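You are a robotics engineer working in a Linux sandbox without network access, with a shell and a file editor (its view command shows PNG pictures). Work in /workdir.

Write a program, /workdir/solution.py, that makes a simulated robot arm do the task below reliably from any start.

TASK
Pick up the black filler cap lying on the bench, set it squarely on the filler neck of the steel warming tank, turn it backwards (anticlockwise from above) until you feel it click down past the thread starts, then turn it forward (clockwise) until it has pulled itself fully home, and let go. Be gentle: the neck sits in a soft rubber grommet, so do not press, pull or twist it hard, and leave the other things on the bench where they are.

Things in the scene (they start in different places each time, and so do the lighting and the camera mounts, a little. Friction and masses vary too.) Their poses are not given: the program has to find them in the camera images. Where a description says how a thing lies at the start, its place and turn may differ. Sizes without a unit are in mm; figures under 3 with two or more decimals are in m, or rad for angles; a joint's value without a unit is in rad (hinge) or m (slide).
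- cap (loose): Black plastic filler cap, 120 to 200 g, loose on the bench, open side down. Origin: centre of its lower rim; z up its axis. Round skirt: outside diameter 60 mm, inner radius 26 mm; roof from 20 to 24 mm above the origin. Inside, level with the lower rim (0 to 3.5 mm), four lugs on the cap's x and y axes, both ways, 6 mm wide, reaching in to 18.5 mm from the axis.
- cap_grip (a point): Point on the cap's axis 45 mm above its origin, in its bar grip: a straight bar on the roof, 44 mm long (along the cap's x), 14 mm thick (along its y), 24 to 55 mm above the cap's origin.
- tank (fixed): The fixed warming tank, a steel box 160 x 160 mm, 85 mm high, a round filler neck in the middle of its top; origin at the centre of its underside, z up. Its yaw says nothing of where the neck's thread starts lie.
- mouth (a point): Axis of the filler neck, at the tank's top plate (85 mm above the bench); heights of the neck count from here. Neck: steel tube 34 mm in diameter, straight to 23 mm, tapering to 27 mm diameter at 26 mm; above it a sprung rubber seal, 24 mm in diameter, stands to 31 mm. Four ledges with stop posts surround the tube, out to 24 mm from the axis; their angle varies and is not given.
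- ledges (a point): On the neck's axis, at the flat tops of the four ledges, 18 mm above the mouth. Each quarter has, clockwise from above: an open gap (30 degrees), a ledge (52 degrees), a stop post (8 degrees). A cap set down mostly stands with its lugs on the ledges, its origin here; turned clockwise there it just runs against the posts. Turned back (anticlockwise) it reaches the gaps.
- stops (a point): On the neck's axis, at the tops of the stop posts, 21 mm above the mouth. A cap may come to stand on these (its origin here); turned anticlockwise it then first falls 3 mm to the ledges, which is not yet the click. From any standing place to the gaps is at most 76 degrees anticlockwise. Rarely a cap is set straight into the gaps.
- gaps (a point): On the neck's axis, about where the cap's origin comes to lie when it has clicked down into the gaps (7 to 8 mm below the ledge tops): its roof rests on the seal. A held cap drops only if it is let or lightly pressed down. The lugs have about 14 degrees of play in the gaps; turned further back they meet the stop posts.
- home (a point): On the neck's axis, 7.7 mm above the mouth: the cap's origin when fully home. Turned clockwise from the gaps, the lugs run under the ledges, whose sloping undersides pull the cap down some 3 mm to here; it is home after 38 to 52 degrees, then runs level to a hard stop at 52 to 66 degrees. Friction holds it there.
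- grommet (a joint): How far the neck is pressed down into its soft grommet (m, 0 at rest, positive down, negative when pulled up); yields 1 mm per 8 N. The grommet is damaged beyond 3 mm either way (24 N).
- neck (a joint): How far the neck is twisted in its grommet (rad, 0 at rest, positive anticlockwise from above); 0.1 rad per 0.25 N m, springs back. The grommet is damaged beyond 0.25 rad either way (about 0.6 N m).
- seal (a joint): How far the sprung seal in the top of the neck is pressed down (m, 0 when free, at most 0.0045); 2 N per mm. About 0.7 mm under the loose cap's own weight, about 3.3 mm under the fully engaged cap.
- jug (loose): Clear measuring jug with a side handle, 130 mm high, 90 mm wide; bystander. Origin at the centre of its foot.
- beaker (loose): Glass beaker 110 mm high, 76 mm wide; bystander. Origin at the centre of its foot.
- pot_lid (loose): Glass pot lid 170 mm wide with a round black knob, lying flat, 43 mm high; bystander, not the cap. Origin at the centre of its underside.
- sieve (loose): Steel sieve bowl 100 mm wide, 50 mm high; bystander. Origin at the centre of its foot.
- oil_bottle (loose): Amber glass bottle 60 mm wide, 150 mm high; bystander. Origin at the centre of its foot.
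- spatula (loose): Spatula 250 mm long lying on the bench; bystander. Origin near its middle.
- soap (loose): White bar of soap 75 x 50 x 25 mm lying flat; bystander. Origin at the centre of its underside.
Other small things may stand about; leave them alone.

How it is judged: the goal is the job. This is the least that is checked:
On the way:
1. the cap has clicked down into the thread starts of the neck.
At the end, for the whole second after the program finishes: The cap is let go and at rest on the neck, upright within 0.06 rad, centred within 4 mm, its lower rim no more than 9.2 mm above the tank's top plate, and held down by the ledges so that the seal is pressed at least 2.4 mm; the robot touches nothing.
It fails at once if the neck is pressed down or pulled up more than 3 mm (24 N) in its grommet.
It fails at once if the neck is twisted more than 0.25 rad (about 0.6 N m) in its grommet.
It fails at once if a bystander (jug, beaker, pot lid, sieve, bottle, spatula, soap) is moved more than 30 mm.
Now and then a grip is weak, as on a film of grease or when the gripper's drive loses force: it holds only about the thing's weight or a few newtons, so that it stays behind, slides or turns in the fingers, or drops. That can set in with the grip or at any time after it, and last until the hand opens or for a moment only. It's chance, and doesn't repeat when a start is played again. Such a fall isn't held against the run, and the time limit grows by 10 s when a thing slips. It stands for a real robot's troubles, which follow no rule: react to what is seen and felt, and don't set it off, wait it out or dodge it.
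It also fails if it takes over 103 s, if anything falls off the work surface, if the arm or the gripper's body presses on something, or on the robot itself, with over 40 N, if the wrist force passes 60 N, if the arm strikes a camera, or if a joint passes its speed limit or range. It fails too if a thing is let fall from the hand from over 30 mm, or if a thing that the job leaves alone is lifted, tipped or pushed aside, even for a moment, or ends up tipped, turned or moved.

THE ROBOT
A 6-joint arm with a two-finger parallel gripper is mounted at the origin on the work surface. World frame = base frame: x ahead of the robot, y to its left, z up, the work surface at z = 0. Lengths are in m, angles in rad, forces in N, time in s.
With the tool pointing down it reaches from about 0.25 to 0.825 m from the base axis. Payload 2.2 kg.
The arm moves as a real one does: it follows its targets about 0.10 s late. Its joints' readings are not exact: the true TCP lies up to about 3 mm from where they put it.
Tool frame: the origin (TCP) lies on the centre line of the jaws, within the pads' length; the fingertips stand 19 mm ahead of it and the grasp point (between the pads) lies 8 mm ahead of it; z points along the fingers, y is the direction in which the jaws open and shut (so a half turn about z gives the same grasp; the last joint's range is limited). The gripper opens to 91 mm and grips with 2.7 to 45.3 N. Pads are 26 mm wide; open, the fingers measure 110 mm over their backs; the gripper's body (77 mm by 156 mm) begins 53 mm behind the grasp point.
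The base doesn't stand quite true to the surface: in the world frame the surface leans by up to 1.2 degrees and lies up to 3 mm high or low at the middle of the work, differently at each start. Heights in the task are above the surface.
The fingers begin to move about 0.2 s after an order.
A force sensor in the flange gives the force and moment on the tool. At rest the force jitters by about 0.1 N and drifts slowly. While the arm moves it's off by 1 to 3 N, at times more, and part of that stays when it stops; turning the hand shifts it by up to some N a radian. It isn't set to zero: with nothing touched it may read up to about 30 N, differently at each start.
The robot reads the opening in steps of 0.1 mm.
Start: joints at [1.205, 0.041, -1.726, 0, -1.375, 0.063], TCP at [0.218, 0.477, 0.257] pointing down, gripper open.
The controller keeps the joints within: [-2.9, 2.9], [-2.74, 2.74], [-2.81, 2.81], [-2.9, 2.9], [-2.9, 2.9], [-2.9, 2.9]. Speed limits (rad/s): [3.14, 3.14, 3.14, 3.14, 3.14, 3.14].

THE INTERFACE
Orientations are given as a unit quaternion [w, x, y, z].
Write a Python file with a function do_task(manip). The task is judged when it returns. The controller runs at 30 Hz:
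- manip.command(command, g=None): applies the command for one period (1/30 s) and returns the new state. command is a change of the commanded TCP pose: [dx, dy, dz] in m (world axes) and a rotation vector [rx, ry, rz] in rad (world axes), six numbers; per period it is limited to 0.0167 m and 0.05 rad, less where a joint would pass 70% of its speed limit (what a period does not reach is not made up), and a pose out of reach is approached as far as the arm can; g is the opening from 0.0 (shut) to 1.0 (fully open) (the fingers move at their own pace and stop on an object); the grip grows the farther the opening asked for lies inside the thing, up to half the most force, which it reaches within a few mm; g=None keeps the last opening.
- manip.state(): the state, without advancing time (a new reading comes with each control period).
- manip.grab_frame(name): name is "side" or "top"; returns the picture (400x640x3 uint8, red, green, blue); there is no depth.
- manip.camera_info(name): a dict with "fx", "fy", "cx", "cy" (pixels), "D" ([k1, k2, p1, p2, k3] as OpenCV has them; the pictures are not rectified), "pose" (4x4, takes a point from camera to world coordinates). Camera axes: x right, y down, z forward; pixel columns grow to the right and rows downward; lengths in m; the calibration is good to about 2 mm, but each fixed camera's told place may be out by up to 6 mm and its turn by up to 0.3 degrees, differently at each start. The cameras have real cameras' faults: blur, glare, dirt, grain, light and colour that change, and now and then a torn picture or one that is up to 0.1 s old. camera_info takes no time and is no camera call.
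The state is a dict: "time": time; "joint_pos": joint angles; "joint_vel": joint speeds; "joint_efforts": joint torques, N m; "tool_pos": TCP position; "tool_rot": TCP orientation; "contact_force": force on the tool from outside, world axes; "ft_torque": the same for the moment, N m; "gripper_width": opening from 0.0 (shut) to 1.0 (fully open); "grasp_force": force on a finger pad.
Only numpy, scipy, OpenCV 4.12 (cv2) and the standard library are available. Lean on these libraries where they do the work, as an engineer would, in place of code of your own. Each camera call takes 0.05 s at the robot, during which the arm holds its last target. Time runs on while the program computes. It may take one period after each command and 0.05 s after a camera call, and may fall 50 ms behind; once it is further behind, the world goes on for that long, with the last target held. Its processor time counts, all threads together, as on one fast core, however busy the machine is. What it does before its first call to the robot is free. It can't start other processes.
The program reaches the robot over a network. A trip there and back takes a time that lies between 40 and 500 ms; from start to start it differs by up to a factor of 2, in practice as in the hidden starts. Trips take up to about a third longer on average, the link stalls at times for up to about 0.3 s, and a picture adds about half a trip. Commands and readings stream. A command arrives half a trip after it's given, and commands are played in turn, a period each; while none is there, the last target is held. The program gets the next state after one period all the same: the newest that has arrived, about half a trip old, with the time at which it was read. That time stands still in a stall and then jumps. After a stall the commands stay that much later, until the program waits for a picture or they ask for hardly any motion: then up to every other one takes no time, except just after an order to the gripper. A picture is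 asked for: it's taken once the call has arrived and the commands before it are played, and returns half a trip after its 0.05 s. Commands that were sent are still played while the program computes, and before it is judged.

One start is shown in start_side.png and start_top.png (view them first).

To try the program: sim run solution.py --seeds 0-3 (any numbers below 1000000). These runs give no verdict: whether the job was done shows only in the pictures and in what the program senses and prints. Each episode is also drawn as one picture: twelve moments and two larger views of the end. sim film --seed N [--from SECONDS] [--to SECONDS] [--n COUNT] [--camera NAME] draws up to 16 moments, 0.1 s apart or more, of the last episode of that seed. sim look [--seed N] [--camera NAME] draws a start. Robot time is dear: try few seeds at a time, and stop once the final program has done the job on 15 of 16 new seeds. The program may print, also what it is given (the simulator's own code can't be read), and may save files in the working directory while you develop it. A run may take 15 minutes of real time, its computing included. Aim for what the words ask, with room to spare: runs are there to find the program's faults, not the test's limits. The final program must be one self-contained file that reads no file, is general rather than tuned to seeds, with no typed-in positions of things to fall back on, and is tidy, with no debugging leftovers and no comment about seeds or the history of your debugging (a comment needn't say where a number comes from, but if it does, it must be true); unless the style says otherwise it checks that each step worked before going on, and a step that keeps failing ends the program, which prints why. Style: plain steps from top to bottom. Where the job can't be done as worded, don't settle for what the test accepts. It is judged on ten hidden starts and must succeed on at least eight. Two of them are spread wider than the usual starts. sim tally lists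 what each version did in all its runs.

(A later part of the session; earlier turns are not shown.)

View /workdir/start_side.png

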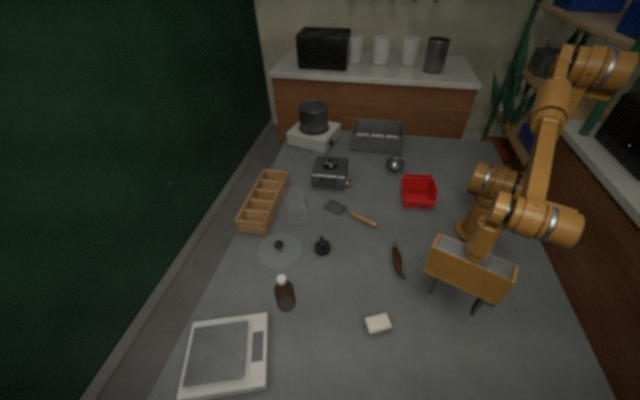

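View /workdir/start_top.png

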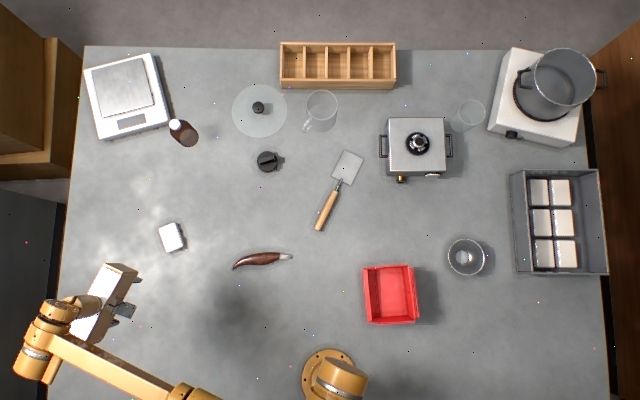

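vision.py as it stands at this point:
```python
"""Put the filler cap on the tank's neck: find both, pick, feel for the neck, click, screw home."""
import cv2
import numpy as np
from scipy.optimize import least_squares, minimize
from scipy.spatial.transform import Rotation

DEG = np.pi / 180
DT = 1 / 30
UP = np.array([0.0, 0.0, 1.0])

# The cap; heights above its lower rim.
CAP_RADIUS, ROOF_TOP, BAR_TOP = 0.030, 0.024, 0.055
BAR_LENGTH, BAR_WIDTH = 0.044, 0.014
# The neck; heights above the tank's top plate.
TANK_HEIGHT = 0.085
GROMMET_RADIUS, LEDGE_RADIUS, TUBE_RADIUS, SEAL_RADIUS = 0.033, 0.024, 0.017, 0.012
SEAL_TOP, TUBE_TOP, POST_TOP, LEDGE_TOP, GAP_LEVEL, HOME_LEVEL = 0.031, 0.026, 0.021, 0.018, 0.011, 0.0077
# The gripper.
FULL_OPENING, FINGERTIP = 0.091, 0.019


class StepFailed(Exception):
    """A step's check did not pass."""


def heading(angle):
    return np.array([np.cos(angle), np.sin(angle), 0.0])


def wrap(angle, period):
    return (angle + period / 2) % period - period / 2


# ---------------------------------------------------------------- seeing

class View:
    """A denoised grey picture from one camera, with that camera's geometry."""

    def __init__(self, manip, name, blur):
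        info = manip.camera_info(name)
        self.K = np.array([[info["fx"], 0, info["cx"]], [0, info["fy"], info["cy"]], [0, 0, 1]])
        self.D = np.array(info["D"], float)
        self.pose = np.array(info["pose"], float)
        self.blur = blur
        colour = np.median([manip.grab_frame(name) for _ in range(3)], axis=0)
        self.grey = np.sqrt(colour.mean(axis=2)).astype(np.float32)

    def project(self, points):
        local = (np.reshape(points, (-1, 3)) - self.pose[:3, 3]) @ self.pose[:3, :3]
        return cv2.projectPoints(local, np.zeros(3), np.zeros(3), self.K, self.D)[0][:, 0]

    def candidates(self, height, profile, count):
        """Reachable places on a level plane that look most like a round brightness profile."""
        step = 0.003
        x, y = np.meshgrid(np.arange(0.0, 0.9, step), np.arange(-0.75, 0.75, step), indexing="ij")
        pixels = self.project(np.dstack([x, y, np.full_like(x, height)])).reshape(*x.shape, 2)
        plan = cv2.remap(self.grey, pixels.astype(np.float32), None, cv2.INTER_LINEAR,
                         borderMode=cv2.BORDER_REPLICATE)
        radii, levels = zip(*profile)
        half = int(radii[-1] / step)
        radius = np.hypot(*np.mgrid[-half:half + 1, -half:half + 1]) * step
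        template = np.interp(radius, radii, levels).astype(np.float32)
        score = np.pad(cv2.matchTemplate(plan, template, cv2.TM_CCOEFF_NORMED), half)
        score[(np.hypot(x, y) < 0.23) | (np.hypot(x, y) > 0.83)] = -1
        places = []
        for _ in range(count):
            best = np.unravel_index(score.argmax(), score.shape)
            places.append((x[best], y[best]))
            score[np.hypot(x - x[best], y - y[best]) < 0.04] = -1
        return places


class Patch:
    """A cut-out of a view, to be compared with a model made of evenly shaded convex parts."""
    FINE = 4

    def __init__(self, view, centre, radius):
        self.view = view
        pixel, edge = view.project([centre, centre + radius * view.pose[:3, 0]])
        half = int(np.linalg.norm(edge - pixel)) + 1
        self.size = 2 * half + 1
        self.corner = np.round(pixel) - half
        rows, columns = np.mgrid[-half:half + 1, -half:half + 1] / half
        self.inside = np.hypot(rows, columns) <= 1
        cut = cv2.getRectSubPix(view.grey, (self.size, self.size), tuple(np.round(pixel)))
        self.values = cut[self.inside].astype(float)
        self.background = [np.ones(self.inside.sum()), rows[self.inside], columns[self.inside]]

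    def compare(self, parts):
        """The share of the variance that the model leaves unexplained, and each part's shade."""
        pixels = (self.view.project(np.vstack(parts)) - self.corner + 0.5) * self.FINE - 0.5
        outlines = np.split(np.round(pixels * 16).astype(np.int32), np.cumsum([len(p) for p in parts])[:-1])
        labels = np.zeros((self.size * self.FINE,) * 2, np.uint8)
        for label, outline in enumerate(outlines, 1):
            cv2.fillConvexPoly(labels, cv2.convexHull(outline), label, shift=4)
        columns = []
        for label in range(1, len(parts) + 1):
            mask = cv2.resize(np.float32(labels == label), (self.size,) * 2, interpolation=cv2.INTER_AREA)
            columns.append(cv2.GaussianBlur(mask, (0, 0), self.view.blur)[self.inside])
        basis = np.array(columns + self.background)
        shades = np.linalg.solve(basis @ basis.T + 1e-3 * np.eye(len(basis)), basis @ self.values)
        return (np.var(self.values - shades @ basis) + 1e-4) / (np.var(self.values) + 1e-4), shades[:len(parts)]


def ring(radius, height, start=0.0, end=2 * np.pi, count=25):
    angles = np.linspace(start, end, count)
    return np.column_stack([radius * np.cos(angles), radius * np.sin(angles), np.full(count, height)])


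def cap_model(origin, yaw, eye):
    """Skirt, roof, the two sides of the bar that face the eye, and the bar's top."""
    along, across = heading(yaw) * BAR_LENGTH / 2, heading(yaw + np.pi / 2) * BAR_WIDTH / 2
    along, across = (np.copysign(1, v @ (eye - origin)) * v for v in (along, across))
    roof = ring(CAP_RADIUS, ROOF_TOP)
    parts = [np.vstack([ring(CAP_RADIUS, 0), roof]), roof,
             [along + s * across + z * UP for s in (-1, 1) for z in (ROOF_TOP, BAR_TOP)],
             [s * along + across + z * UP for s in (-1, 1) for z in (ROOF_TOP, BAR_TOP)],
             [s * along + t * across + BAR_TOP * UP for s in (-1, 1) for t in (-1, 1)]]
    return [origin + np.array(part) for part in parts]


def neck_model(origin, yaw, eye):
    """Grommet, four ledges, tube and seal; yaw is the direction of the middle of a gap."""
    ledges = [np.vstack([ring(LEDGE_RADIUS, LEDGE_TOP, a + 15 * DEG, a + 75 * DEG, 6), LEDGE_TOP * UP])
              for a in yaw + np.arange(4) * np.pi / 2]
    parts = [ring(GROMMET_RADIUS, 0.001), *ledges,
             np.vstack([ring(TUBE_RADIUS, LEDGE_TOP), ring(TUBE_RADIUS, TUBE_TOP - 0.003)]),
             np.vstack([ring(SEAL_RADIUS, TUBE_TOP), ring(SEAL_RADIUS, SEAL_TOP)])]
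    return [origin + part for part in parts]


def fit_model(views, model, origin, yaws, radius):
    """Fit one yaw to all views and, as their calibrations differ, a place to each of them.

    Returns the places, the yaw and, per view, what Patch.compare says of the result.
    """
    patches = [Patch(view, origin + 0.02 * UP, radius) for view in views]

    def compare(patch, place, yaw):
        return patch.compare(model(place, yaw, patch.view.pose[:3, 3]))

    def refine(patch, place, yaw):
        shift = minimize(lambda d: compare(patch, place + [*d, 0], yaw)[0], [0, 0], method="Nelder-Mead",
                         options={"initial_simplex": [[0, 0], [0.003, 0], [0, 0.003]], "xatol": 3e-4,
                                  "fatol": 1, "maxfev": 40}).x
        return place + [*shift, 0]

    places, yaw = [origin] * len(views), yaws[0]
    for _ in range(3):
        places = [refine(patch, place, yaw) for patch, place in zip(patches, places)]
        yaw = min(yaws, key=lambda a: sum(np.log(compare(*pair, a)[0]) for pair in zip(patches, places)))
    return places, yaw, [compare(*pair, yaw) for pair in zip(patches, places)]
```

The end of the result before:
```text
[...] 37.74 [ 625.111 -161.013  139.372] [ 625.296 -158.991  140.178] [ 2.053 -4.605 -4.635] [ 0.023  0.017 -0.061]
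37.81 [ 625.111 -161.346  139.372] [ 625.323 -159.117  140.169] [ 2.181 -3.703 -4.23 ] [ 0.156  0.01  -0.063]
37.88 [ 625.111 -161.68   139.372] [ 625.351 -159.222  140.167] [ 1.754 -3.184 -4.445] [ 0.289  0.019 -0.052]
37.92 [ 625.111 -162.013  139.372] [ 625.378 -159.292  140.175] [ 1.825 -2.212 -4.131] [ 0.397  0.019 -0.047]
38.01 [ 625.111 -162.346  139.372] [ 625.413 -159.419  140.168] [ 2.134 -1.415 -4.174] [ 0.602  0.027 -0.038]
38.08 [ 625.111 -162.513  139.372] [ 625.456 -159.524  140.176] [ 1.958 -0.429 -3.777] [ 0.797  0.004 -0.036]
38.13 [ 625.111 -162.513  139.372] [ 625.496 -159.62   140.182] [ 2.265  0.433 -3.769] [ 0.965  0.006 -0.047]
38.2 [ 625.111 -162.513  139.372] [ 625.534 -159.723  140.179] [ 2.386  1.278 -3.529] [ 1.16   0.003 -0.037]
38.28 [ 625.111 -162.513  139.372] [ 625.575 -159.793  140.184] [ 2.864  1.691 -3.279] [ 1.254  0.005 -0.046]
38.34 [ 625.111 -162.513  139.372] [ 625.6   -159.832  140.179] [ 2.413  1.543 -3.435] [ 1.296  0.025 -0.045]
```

```bash
cd /workdir; cat > solution.py <<'E'
"""Put the filler cap on the neck of the warming tank.

The cameras find cap and neck to about a centimetre, which is too coarse for the fit. So the held
cap is first touched lightly to the tank's top plate and to the outside of the neck. Then it is set
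on, turned back until it clicks down, turned forward to its stop, tested with a light pull and let go.
"""
from collections import deque, namedtuple

import cv2
import numpy as np
from scipy.optimize import least_squares, minimize
from scipy.spatial.transform import Rotation

DEG = np.pi / 180
DT = 1 / 30
UP = np.array([0.0, 0.0, 1.0])
STILL = np.zeros(3)

# The cap; heights above its lower rim.
CAP_RADIUS, ROOF_TOP, BAR_TOP = 0.030, 0.024, 0.055
BAR_LENGTH, BAR_WIDTH = 0.044, 0.014
# The tank and its neck; the neck's heights are above the top plate.
TANK_WIDTH, TANK_HEIGHT = 0.160, 0.085
GROMMET_RADIUS, LEDGE_RADIUS, TUBE_RADIUS, SEAL_RADIUS = 0.033, 0.024, 0.017, 0.012
SEAL_TOP, TUBE_TOP, POST_TOP, LEDGE_TOP = 0.031, 0.026, 0.021, 0.018
CLICKED_LEVEL = 0.013       # a rim below this is down in the gaps
# The gripper.
FULL_OPENING, FINGERTIP = 0.091, 0.019
SENSOR_LEVER = 0.21         # from the force sensor down to the held cap's rim
ROOF_CLEARANCE = 0.002      # between the fingertips and the roof of the held cap
# The way the job is done.
TRAVEL_HEIGHT = 0.215       # TCP height at which the held cap clears the tallest bystander
STANDOFF = 0.074            # from the neck's axis to where the cap comes down beside it
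ATTEMPTS = 4

Cap = namedtuple("Cap", "origin yaw")
Tank = namedtuple("Tank", "mouth gap_yaw corner_yaw")
# TCP position that would put a centred cap's origin at the mouth; the cap's offset along the tool's x.
Seat = namedtuple("Seat", "tcp offset")


class StepFailed(Exception):
    """A step's check did not pass."""


def heading(angle):
    return np.array([np.cos(angle), np.sin(angle), 0.0])


def bearing(vector):
    return np.arctan2(vector[1], vector[0])


def nearest(angle, period, target):
    """The angle, changed by whole periods so as to lie nearest to the target."""
    return angle + period * np.round((target - angle) / period)


def at_height(point, z):
    return np.array([point[0], point[1], z])


# ---------------------------------------------------------------- seeing

E
sed -n '/^class View/,$p' vision.py >> solution.py
cat >> solution.py <<'E'


def look(manip):
    return View(manip, "top", blur=0.5), View(manip, "side", blur=1.1)


def find_tank(top):
    """The neck shows as a dark seal, within bright ledges, within a dark grommet on a bright plate."""
    profile = [(0, 0), (0.009, 0), (0.014, 0.9), (0.021, 0.7), (0.026, 0), (0.031, 0), (0.036, 1), (0.055, 1)]
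    yaws = np.arange(0, 90, 3) * DEG
    for place in top.candidates(TANK_HEIGHT + LEDGE_TOP / 2, profile, 4):
        (mouth,), gap_yaw, ((misfit, shades),) = fit_model(
            [top], neck_model, at_height(place, TANK_HEIGHT), yaws, 0.048)
        grommet, ledges, seal = shades[0], shades[1:5].mean(), shades[6]
        if misfit < 0.4 and grommet < -1 and ledges > grommet / 2 and seal < ledges:
            patch = Patch(top, mouth, 0.13)
            return Tank(mouth, gap_yaw, min(yaws, key=lambda a: patch.compare(tank_model(mouth, a))[0]))
    raise StepFailed("the tank's neck is not to be seen")


def find_cap(top, side, tank):
    """The dark disc, on the bench or on the tank, that best fits an upright cap in both views."""
    profile = [(0, 0), (0.027, 0), (0.034, 1), (0.045, 1)]
    found = []
    for support in (0.0, TANK_HEIGHT):
        for place in top.candidates(support + ROOF_TOP, profile, 4):
            origin = at_height(place, support)
            if is_over_tank(origin, tank) != (support > 0):
                continue
            places, yaw, fits = fit_model([top, side], cap_model, origin, np.arange(0, 180, 6) * DEG, 0.05)
            (top_misfit, top_shades), (side_misfit, side_shades) = fits
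            darkness = -(top_shades[1] + side_shades[1])
            if top_misfit < 0.32 and darkness > 2.5:
                agreed = np.linalg.norm(places[0] - places[1]) < 0.025
                origin = np.average(places, axis=0, weights=[0.6, 0.4 * agreed])
                found.append((top_misfit * side_misfit / darkness, Cap(origin, yaw)))
    if not found:
        raise StepFailed("no upright cap is to be seen")
    return min(found, key=lambda item: item[0])[1]


def is_over_tank(point, tank):
    return all(abs((point - tank.mouth) @ heading(tank.corner_yaw + turn)) < TANK_WIDTH / 2
               for turn in (45 * DEG, -45 * DEG))


# ---------------------------------------------------------------- moving and feeling

class Arm:
    """The arm with its tool pointing down: the commanded pose, smooth moves and guarded moves."""

    def __init__(self, manip):
        self.manip = manip
        self.state = manip.state()
        self.loads = deque(maxlen=6)
        self.zero = np.zeros(6)
        self.target, self.target_yaw = self.position, bearing(self.rotation.apply([1, 0, 0]))
        self.opening = self.width
        self.lookout = self.target, self.target_yaw
        lean = (Rotation.from_euler("xz", [np.pi, self.target_yaw]) * self.rotation.inv()).as_rotvec()
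        for _ in range(5):
            self.state = manip.command(np.r_[STILL, lean / 5])

    @property
    def position(self):
        return np.array(self.state["tool_pos"])

    @property
    def rotation(self):
        return Rotation.from_quat(np.roll(self.state["tool_rot"], -1))

    @property
    def yaw(self):
        return nearest(bearing(self.rotation.apply([1, 0, 0])), 2 * np.pi, self.target_yaw)

    @property
    def width(self):
        return self.state["gripper_width"] * FULL_OPENING

    @property
    def holding(self):
        return abs(self.width - BAR_WIDTH) < 0.002

    @property
    def load(self):
        return np.mean(list(self.loads)[-2:], axis=0) - self.zero

    @property
    def force(self):
        """Force on the tool; the level part is taken from the moment, which is far less noisy."""
        load = self.load
        return np.array([-load[4] / SENSOR_LEVER, load[3] / SENSOR_LEVER, load[2]])

    @property
    def twist(self):
        return self.load[5]

    def step(self, shift=STILL, turn=0.0, grip=None):
        self.state = self.manip.command(np.r_[shift, 0, 0, turn], grip)
        self.target, self.target_yaw = self.target + shift, self.target_yaw + turn
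        self.loads.append(np.r_[self.state["contact_force"], self.state["ft_torque"]])

    def wait(self, seconds):
        """Hold still until the readings have advanced by this long."""
        until = self.state["time"] + seconds
        while self.state["time"] < until:
            self.step()

    def settle(self):
        """Hold still until the readings show the arm at rest at its target."""
        self.wait(0.3)
        for _ in range(45):
            if np.abs(self.state["joint_vel"]).max() < 0.01 and np.linalg.norm(self.target - self.position) < 0.004:
                break
            self.step()
        self.wait(0.15)

    def tare(self):
        self.settle()
        self.zero = np.mean(self.loads, axis=0)

    def move(self, point, yaw=None, speed=0.22):
        shift = point - self.target
        turn = 0.0 if yaw is None else yaw - self.target_yaw
        distance = np.linalg.norm(shift)
        seconds = max(distance / speed, 2 * np.sqrt(distance), abs(turn) / 0.9, 0.25)
        for share in np.diff(-np.cos(np.linspace(0, np.pi, int(seconds / DT) + 2)) / 2):
            self.step(shift * share, turn * share)

    def feel_towards(self, point, speed, threshold):
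        """Creep to the point. Returns where the TCP met that much resistance, or None if it did not.

        The target is never far ahead of the readings, which bounds the force when the link stalls.
        """
        distance = np.linalg.norm(point - self.target)
        direction = (point - self.target) / distance
        for _ in range(int((2 * distance / speed + 1) / DT)):
            left = (point - self.target) @ direction
            if left < 1e-6:
                break
            ahead = (self.target - self.position) @ direction > 0.001 + 0.4 * speed
            self.step(STILL if ahead else direction * min(speed * DT, left))
            if -self.force @ direction > threshold:
                return self.position
        return None

    def feel_down(self, stages, what):
        """Creep down through (height, speed) stages until something bears; returns the TCP height."""
        for height, speed in stages:
            if height < self.target[2]:
                contact = self.feel_towards(at_height(self.target, height), speed, 2.5 + 100 * speed)
                if contact is not None:
                    return contact[2]
        raise StepFailed(f"did not feel {what}")

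    def set_opening(self, opening, speed=0.05):
        count = int(abs(opening - self.opening) / speed / DT) + 2
        for value in np.linspace(self.opening, opening, count)[1:]:
            self.step(grip=value / FULL_OPENING)
        self.opening = opening

    def turn_cap(self, seat, rate, press):
        """One period of turning about the cap's axis, pressing down lightly and yielding sideways."""
        self.check_grip()
        ahead = (self.target_yaw - self.yaw) * np.sign(rate) > 1 * DEG + 0.4 * abs(rate)
        turn = 0.0 if ahead else rate * DT
        force = self.force
        sideways = 0.0004 * (force - np.clip(force, -0.7, 0.7))
        velocity = np.clip(at_height(sideways, 0.0004 * (force[2] - press)), -0.004, 0.004)
        swing = seat.offset * (heading(self.target_yaw) - heading(self.target_yaw + turn))
        self.step(velocity * DT + swing, turn)

    def check_grip(self):
        if not self.holding:
            raise StepFailed(f"the cap's bar is not flat between the fingers (opening {self.width * 1000:.1f} mm)")


# ---------------------------------------------------------------- the steps

def close_on_bar(arm, stages):
    """Feel for the cap's roof with the open fingertips and close just above it."""
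    arm.tare()
    roof = arm.feel_down(stages, "the cap's roof")
    arm.move(at_height(arm.target, roof + ROOF_CLEARANCE))
    arm.set_opening(0.0)
    arm.wait(0.6)
    arm.check_grip()


def pick_up(arm, cap):
    roof = cap.origin[2] + ROOF_TOP + FINGERTIP
    arm.set_opening(0.048, speed=1.0)
    arm.move(at_height(cap.origin, TRAVEL_HEIGHT), nearest(cap.yaw, np.pi, bearing(cap.origin)))
    arm.move(at_height(cap.origin, roof + 0.040))
    close_on_bar(arm, [(roof + 0.008, 0.015), (roof - 0.018, 0.006)])
    arm.move(at_height(arm.target, TRAVEL_HEIGHT))
    arm.wait(0.2)
    arm.check_grip()


def regrip(arm):
    """Loosen the fingers so that the standing cap settles squarely, and take it afresh."""
    arm.move(at_height(arm.target, arm.position[2]))
    arm.set_opening(0.026, speed=0.1)
    arm.wait(0.4)
    arm.move(arm.target + 0.003 * UP)
    close_on_bar(arm, [(arm.target[2] - 0.04, 0.005)])


def stand_on_plate(arm, tank, cap, corner, yaw):
    """Bring the cap down on the tank's top beside the neck; returns the TCP height there."""
    spot = tank.mouth + STANDOFF * heading(corner)
    expected = TANK_HEIGHT + ROOF_TOP + ROOF_CLEARANCE + FINGERTIP
    arm.move(at_height(spot, TRAVEL_HEIGHT), yaw)
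    arm.check_grip()
    arm.move(at_height(spot, expected + 0.032))
    arm.tare()
    arm.check_grip()
    plate = arm.feel_down([(expected + 0.008, 0.015), (expected - 0.018, 0.006)], "the tank's top plate")
    arm.check_grip()
    return plate


def touch_neck(arm, start, direction, yaw):
    """Touch the neck with the outside of the cap's skirt; returns the TCP's place and yaw at contact."""
    arm.move(start, yaw)
    arm.tare()
    contact = arm.feel_towards(start - 0.045 * heading(direction), 0.006, 0.5)
    arm.check_grip()
    if contact is None:
        raise StepFailed("did not feel the neck")
    arm.move(at_height(contact + 0.015 * heading(direction), start[2]))
    return contact, yaw


def feel_for_neck(arm, tank, plate, corner, next_corner, yaw):
    """Three touches give the neck's axis and how far along its bar the cap is off centre in the hand."""
    height = plate + 0.008
    touches = [touch_neck(arm, at_height(arm.target, height), corner, arm.target_yaw)]
    touches.append(touch_neck(arm, arm.target, corner, yaw))
    reach = CAP_RADIUS + LEDGE_RADIUS
    axis = at_height(touches[1][0] - reach * heading(corner), height)
    arm.move(axis + 0.08 * heading((corner + next_corner) / 2))
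    touches.append(touch_neck(arm, axis + (reach + 0.016) * heading(next_corner), next_corner, yaw))

    outline = np.vstack(ledge_edges(tank.gap_yaw, 61))[:, :2]

    def clearances(guess):
        return [np.linalg.norm(guess[:2] + outline - (tcp + guess[2] * heading(a))[:2], axis=1).min() - CAP_RADIUS
                for tcp, a in touches]

    x, y, offset = least_squares(clearances, [*tank.mouth[:2], 0.0], x_scale=0.01).x
    if np.linalg.norm([x, y] - tank.mouth[:2]) > 0.022 or abs(offset) > 0.016:
        raise StepFailed("the neck is not felt where it was seen")
    return Seat(np.array([x, y, plate]), offset)


def rim_level(arm, seat):
    return arm.position[2] - seat.tcp[2]


def set_on_neck(arm, tank, seat):
    """Set the cap on with its lugs over the middle of the ledges, where it stands most squarely."""
    yaw = nearest(tank.gap_yaw - 38 * DEG, np.pi / 2, (arm.target_yaw + bearing(seat.tcp)) / 2)
    above = seat.tcp - seat.offset * heading(yaw) + (SEAL_TOP + 0.011) * UP
    arm.move(at_height(arm.target, above[2]), yaw)
    arm.tare()
    arm.check_grip()
    if arm.feel_towards(above, 0.03, 3.0) is not None:
        raise StepFailed("the cap hangs too low to pass over the neck")
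    arm.tare()
    arm.check_grip()
    arm.move(arm.target + at_height(above - arm.position, 0))
    arm.feel_down([(seat.tcp[2] + TUBE_TOP, 0.008), (seat.tcp[2] + 0.003, 0.004)], "the neck under the cap")
    if rim_level(arm, seat) > POST_TOP + 0.002:
        regrip(arm)
    if rim_level(arm, seat) > POST_TOP + 0.003:
        raise StepFailed("the cap stands on top of the neck, not around it")


def put_down_beside_neck(arm, tank, corner):
    """Stand the cap, if it is still held, on the tank's top, and clear the cameras' view."""
    if arm.opening == 0 and arm.width > 0.005 and arm.target[2] > TANK_HEIGHT + ROOF_TOP:
        arm.move(at_height(arm.position, TRAVEL_HEIGHT))
        arm.move(at_height(tank.mouth + STANDOFF * heading(corner), TRAVEL_HEIGHT))
        arm.move(arm.target - 0.045 * UP)
        arm.tare()
        if arm.width > 0.005:
            plate = arm.feel_down([(TANK_HEIGHT + ROOF_TOP, 0.012)], "the tank's top plate")
            arm.move(at_height(arm.target, plate))
    let_go(arm)
    arm.move(*arm.lookout, speed=0.28)


def turn_back_until_click(arm, seat):
    """Turn anticlockwise while the cap bears on the neck; when it gives way, follow it down."""
    limit = min(arm.target_yaw + 100 * DEG, bearing(seat.tcp) + 160 * DEG)
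    for _ in range(int(20 / DT)):
        bearing_on_neck = arm.force[2] > 2.5
        if bearing_on_neck and rim_level(arm, seat) < CLICKED_LEVEL:
            return
        if arm.target_yaw > limit or rim_level(arm, seat) < 0:
            break
        if arm.twist < -0.2:
            arm.turn_cap(seat, -5 * DEG, press=6.0)
        else:
            arm.turn_cap(seat, 14 * DEG * bearing_on_neck, press=6.0)
    raise StepFailed("the cap did not click down")


def turn_home(arm, seat, click_yaw):
    """Turn clockwise until the stop is felt, then ease off so that the grommet is left untwisted."""
    stop = None
    for _ in range(int(20 / DT)):
        turned = click_yaw - arm.target_yaw
        if arm.twist > 0.25:
            stop = click_yaw - arm.yaw
            break
        if turned > 85 * DEG:
            break
        arm.turn_cap(seat, -(12 if turned < 48 * DEG else 7) * DEG, press=3.0)
    for _ in range(int(2 / DT)):
        if arm.twist < 0.15:
            break
        arm.turn_cap(seat, 7 * DEG, press=3.0)
    if stop is None:
        raise StepFailed("the cap turns on without meeting its stop")
    if stop < 48 * DEG:
        raise StepFailed(f"the cap sticks after {stop / DEG:.0f} degrees")


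def check_held_down(arm, seat):
    """A cap that is under the ledges resists a light pull without rising."""
    caught = arm.feel_towards(arm.target + 0.007 * UP, 0.003, 3.0)
    if caught is None:
        raise StepFailed("the cap is not held down by the ledges")
    arm.move(at_height(arm.target, caught[2] - 0.0005))


def let_go(arm):
    arm.set_opening(0.04, speed=0.1)
    arm.wait(0.5)
    arm.move(at_height(arm.target, TRAVEL_HEIGHT))


def bring_cap_to_neck(manip, arm):
    tank = None
    for _ in range(ATTEMPTS):
        try:
            top, side = look(manip)
            tank = tank or find_tank(top)
            cap = find_cap(top, side, tank)
        except StepFailed as failure:
            print(f"Looking again: {failure}")
            continue
        # Work over the two corners of the tank that face the side camera; the first touch is across the jaws.
        facing = bearing(side.pose[:3, 3] - tank.mouth)
        corner = nearest(tank.corner_yaw, np.pi / 2, facing + 45 * DEG)
        across, along = (nearest(corner + turn, np.pi, bearing(tank.mouth)) for turn in (np.pi / 2, 0))
        try:
            pick_up(arm, cap)
            plate = stand_on_plate(arm, tank, cap, corner, across)
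            seat = feel_for_neck(arm, tank, plate, corner, corner - np.pi / 2, along)
            set_on_neck(arm, tank, seat)
            return seat
        except StepFailed as failure:
            print(f"Starting over: {failure}")
            put_down_beside_neck(arm, tank, corner)
    raise StepFailed("could not get the cap onto the neck")


def fasten_cap(arm, seat):
    for attempt in range(ATTEMPTS):
        try:
            if attempt:
                regrip(arm)
            turn_back_until_click(arm, seat)
            turn_home(arm, seat, arm.target_yaw)
            check_held_down(arm, seat)
            return
        except StepFailed as failure:
            print(f"Taking a new grip: {failure}")
    raise StepFailed("could not fasten the cap")


def do_task(manip):
    arm = Arm(manip)
    try:
        seat = bring_cap_to_neck(manip, arm)
        fasten_cap(arm, seat)
        print("The cap is home.")
    except StepFailed as failure:
        print(f"Giving up: {failure}")
    let_go(arm)
    arm.settle()
E
python3 - <<'E'
s=open('/workdir/solution.py').read()
s=s.replace('''def neck_model(''','''def ledge_edges(gap_yaw, count):
    return [ring(LEDGE_RADIUS, LEDGE_TOP, a + 15 * DEG, a + 75 * DEG, count) for a in gap_yaw + np.arange(4) * np.pi / 2]


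def neck_model(''')
s=s.replace('''    ledges = [np.vstack([ring(LEDGE_RADIUS, LEDGE_TOP, a + 15 * DEG, a + 75 * DEG, 6), LEDGE_TOP * UP])
              for a in yaw + np.arange(4) * np.pi / 2]
''','''    ledges = [np.vstack([edge, LEDGE_TOP * UP]) for edge in ledge_edges(yaw, 6)]
''')
s=s.replace('''def fit_model(''','''def tank_model(mouth, corner_yaw):
    """The whole box, its top plate and the grommet."""
    plate = mouth + ring(TANK_WIDTH / np.sqrt(2), 0, corner_yaw, corner_yaw + 2 * np.pi, 5)
    return [np.vstack([plate, plate - TANK_HEIGHT * UP]), plate, mouth + ring(GROMMET_RADIUS, 0)]


def fit_model(''')
open('/workdir/solution.py','w').write(s)
E
cat > harness.py <<'E'

# ---- development harness: logs, never part of the solution
import pickle as _pk
_D={'log':[],'top':[],'side':[],'info':{}}; _tag=['']; _A=[None]
np.set_printoptions(precision=4,suppress=True,linewidth=200)
def _inject(s,grip): return grip
_st=Arm.step
def _step(s,shift=STILL,turn=0.,grip=None):
    _A[0]=s; _st(s,shift,turn,_inject(s,grip)); _D['log'].append((_tag[0],s.target.copy(),s.target_yaw,s.state,s.load))
Arm.step=_step
def _w(n):
    f=globals()[n]
    def g(*a,**k):
        old=_tag[0];_tag[0]=n; i=len(_D['log']); r='EXC'
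        try:
            r=f(*a,**k); return r
        finally:
            _tag[0]=old;A=_A[0]; L=np.array([l[4] for l in _D['log'][i:]] or [np.zeros(6)])
            print(n,r if r is not None else '',*(('t=%.1f'%A.state['time'],A.position*1e3,'yaw %.1f'%(A.yaw/DEG),'Fz %.1f..%.1f Fxy %.1f Mz %.2f..%.2f'%(L[:,2].min(),L[:,2].max(),np.hypot(L[:,3],L[:,4]).max()/.21,L[:,5].min(),L[:,5].max())) if A else ()))
    globals()[n]=g
for _n in 'find_tank find_cap pick_up regrip stand_on_plate feel_for_neck set_on_neck put_down_beside_neck turn_back_until_click turn_home check_held_down'.split(): _w(_n)
_do=do_task
class _M:
    def __init__(s,m): s.m=m
    def __getattr__(s,k): return getattr(s.m,k)
    def grab_frame(s,n):
        f=s.m.grab_frame(n);_D[n].append(f);return f
def do_task(manip):
    _D['info']={n:manip.camera_info(n) for n in('top','side')}
    key='%06d'%int(abs(_D['info']['top']['pose'][0][3])*1e6%1e6);print('KEY',key)
    try:_do(_M(manip))
    finally:_pk.dump(_D,open('/workdir/data/k_%s.pkl'%key,'wb'))
E
cat > go.sh <<'E'
#!/bin/bash
# go.sh seeds [inject file]
cat solution.py harness.py $2 > dev.py
sim run dev.py --seeds $1 $3 > run.log; cat run.log >> all.log; cat run.log
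awk '/^seed .*:/{if($3!="drawn,")s=$2;sub(":","",s)} /KEY/{print "mv data/k_"$2".pkl data/r"s".pkl"}' run.log | sh
E
chmod +x go.sh; ./go.sh 0-1; python3 plot.py data/r1.pkl 30 100
```

View /workdir/pics/plot.png

```text
seed 0: ran (87.08 s, 0.79 s of it while the program computed)
  peaks (forces smoothed over 0.04 s; joint_speed as a share of its limit): {'wrist_N': 13.92, 'joint_speed': 0.44}
  printed:
    KEY 282237
    find_tank Tank(mouth=array([ 0.5055, -0.1298,  0.085 ]), gap_yaw=np.float64(1.2042771838760873), corner_yaw=np.float64(0.3141592653589793))
    find_cap Cap(origin=array([0.4194, 0.3325, 0.    ]), yaw=np.float64(1.6755160819145565))
    pick_up  t=10.6 [417.8004 331.4517 208.9799] yaw 96.0 Fz -12.6..12.4 Fxy 3.7 Mz -0.08..0.05
    stand_on_plate 0.1303114211883855 t=16.8 [482.8722 -58.9373 130.3114] yaw 18.0 Fz -4.3..3.8 Fxy 1.2 Mz -0.02..0.01
    feel_for_neck Seat(tcp=array([ 0.5033, -0.1306,  0.1303]), offset=np.float64(0.00072700680674047)) t=33.1 [ 554.0569 -113.177   139.646 ] yaw -72.0 Fz -1.4..12.5 Fxy 6.5 Mz -0.03..0.04
    set_on_neck  t=42.4 [ 503.3402 -130.0554  146.5736] yaw -59.0 Fz -1.2..3.1 Fxy 6.1 Mz -0.01..0.02
    turn_back_until_click  t=49.0 [ 502.9917 -129.7344  138.4708] yaw -19.3 Fz -0.6..9.1 Fxy 2.4 Mz -0.05..0.01
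    turn_home  t=56.9 [ 503.4987 -129.6136  135.7179] yaw -83.1 Fz -0.3..6.2 Fxy 5.3 Mz -0.02..0.31
    check_held_down EXC t=62.6 [ 503.142  -130.2801  136.517 ] yaw -81.1 Fz -1.0..5.8 Fxy 6.2 Mz 0.06..0.13
    Taking a new grip: the cap is not held down by the ledges
    regrip  t=67.7 [ 503.4007 -131.3439  135.2521] yaw -81.1 Fz -0.9..6.5 Fxy 6.2 Mz -0.01..0.08
    turn_back_until_click  t=67.7 [ 503.4007 -131.3439  135.2521] yaw -81.1 Fz 0.0..0.0 Fxy 0.0 Mz 0.00..0.00
    turn_home EXC t=69.5 [ 503.0864 -131.2132  136.1558] yaw -84.3 Fz -0.3..6.6 Fxy 6.3 Mz 0.03..0.35
    Taking a new grip: the cap sticks after 6 degrees
    regrip  t=74.6 [ 503.9966 -130.874   135.2461] yaw -82.6 Fz -1.8..6.8 Fxy 6.4 Mz -0.01..0.13
    turn_back_until_click  t=74.6 [ 503.9966 -130.874   135.2461] yaw -82.6 Fz 0.0..0.0 Fxy 0.0 Mz 0.00..0.00
    turn_home EXC t=76.3 [ 503.3032 -131.1383  138.0771] yaw -84.8 Fz -13.0..6.9 Fxy 5.4 Mz 0.09..0.34
    Taking a new grip: the cap sticks after 4 degrees
    regrip  t=81.8 [ 503.5768 -131.6148  135.1047] yaw -82.9 Fz -12.9..6.2 Fxy 5.3 Mz -0.01..0.14
    turn_back_until_click  t=81.8 [ 503.5768 -131.6148  135.1047] yaw -82.9 Fz 0.0..0.0 Fxy 0.0 Mz 0.00..0.00
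    turn_home EXC t=83.6 [ 503.1927 -131.5323  136.8661] yaw -84.8 Fz -4.6..6.4 Fxy 6.1 Mz 0.08..0.35
    Taking a new grip: the cap sticks after 5 degrees
    Giving up: could not fasten the cap
seed 1: ran (69.97 s, 0.73 s of it while the program computed)
  peaks (forces smoothed over 0.04 s; joint_speed as a share of its limit): {'wrist_N': 16.76, 'joint_speed': 0.44}
  printed:
    KEY 288367
    find_tank Tank(mouth=array([ 0.6161, -0.2083,  0.085 ]), gap_yaw=np.float64(0.05235987755982989), corner_yaw=np.float64(1.2566370614359172))
    find_cap Cap(origin=array([0.4294, 0.216 , 0.    ]), yaw=np.float64(1.361356816555577))
    pick_up  t=12.5 [427.1732 214.9654 203.6766] yaw 78.0 Fz -4.3..17.0 Fxy 4.2 Mz -0.08..0.03
    stand_on_plate 0.12875766616798012 t=21.1 [ 545.8895 -185.3109  128.7577] yaw -108.0 Fz -3.2..3.5 Fxy 0.9 Mz -0.06..0.04
    feel_for_neck Seat(tcp=array([ 0.6236, -0.2187,  0.1288]), offset=np.float64(-0.003245073890788499)) t=40.9 [ 644.1144 -168.7653  137.6604] yaw -17.9 Fz -1.2..11.4 Fxy 6.6 Mz -0.08..0.03
    set_on_neck  t=50.9 [ 626.5936 -220.1613  144.36  ] yaw -35.0 Fz -1.0..3.0 Fxy 6.5 Mz -0.02..0.02
    turn_back_until_click  t=57.4 [ 626.8933 -217.8301  135.2256] yaw 2.3 Fz -1.0..8.2 Fxy 2.5 Mz -0.06..0.02
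    turn_home  t=64.8 [ 625.3917 -221.6543  133.5911] yaw -58.6 Fz -1.6..4.4 Fxy 8.6 Mz -0.01..0.33
    check_held_down  t=66.4 [ 624.9545 -221.5038  134.5498] yaw -56.5 Fz -4.1..3.6 Fxy 6.2 Mz 0.04..0.13
    The cap is home.
seed 0 drawn, picture: /workdir/pics/film_15_0.png
seed 1 drawn, picture: /workdir/pics/film_15_1.png
2 run
```

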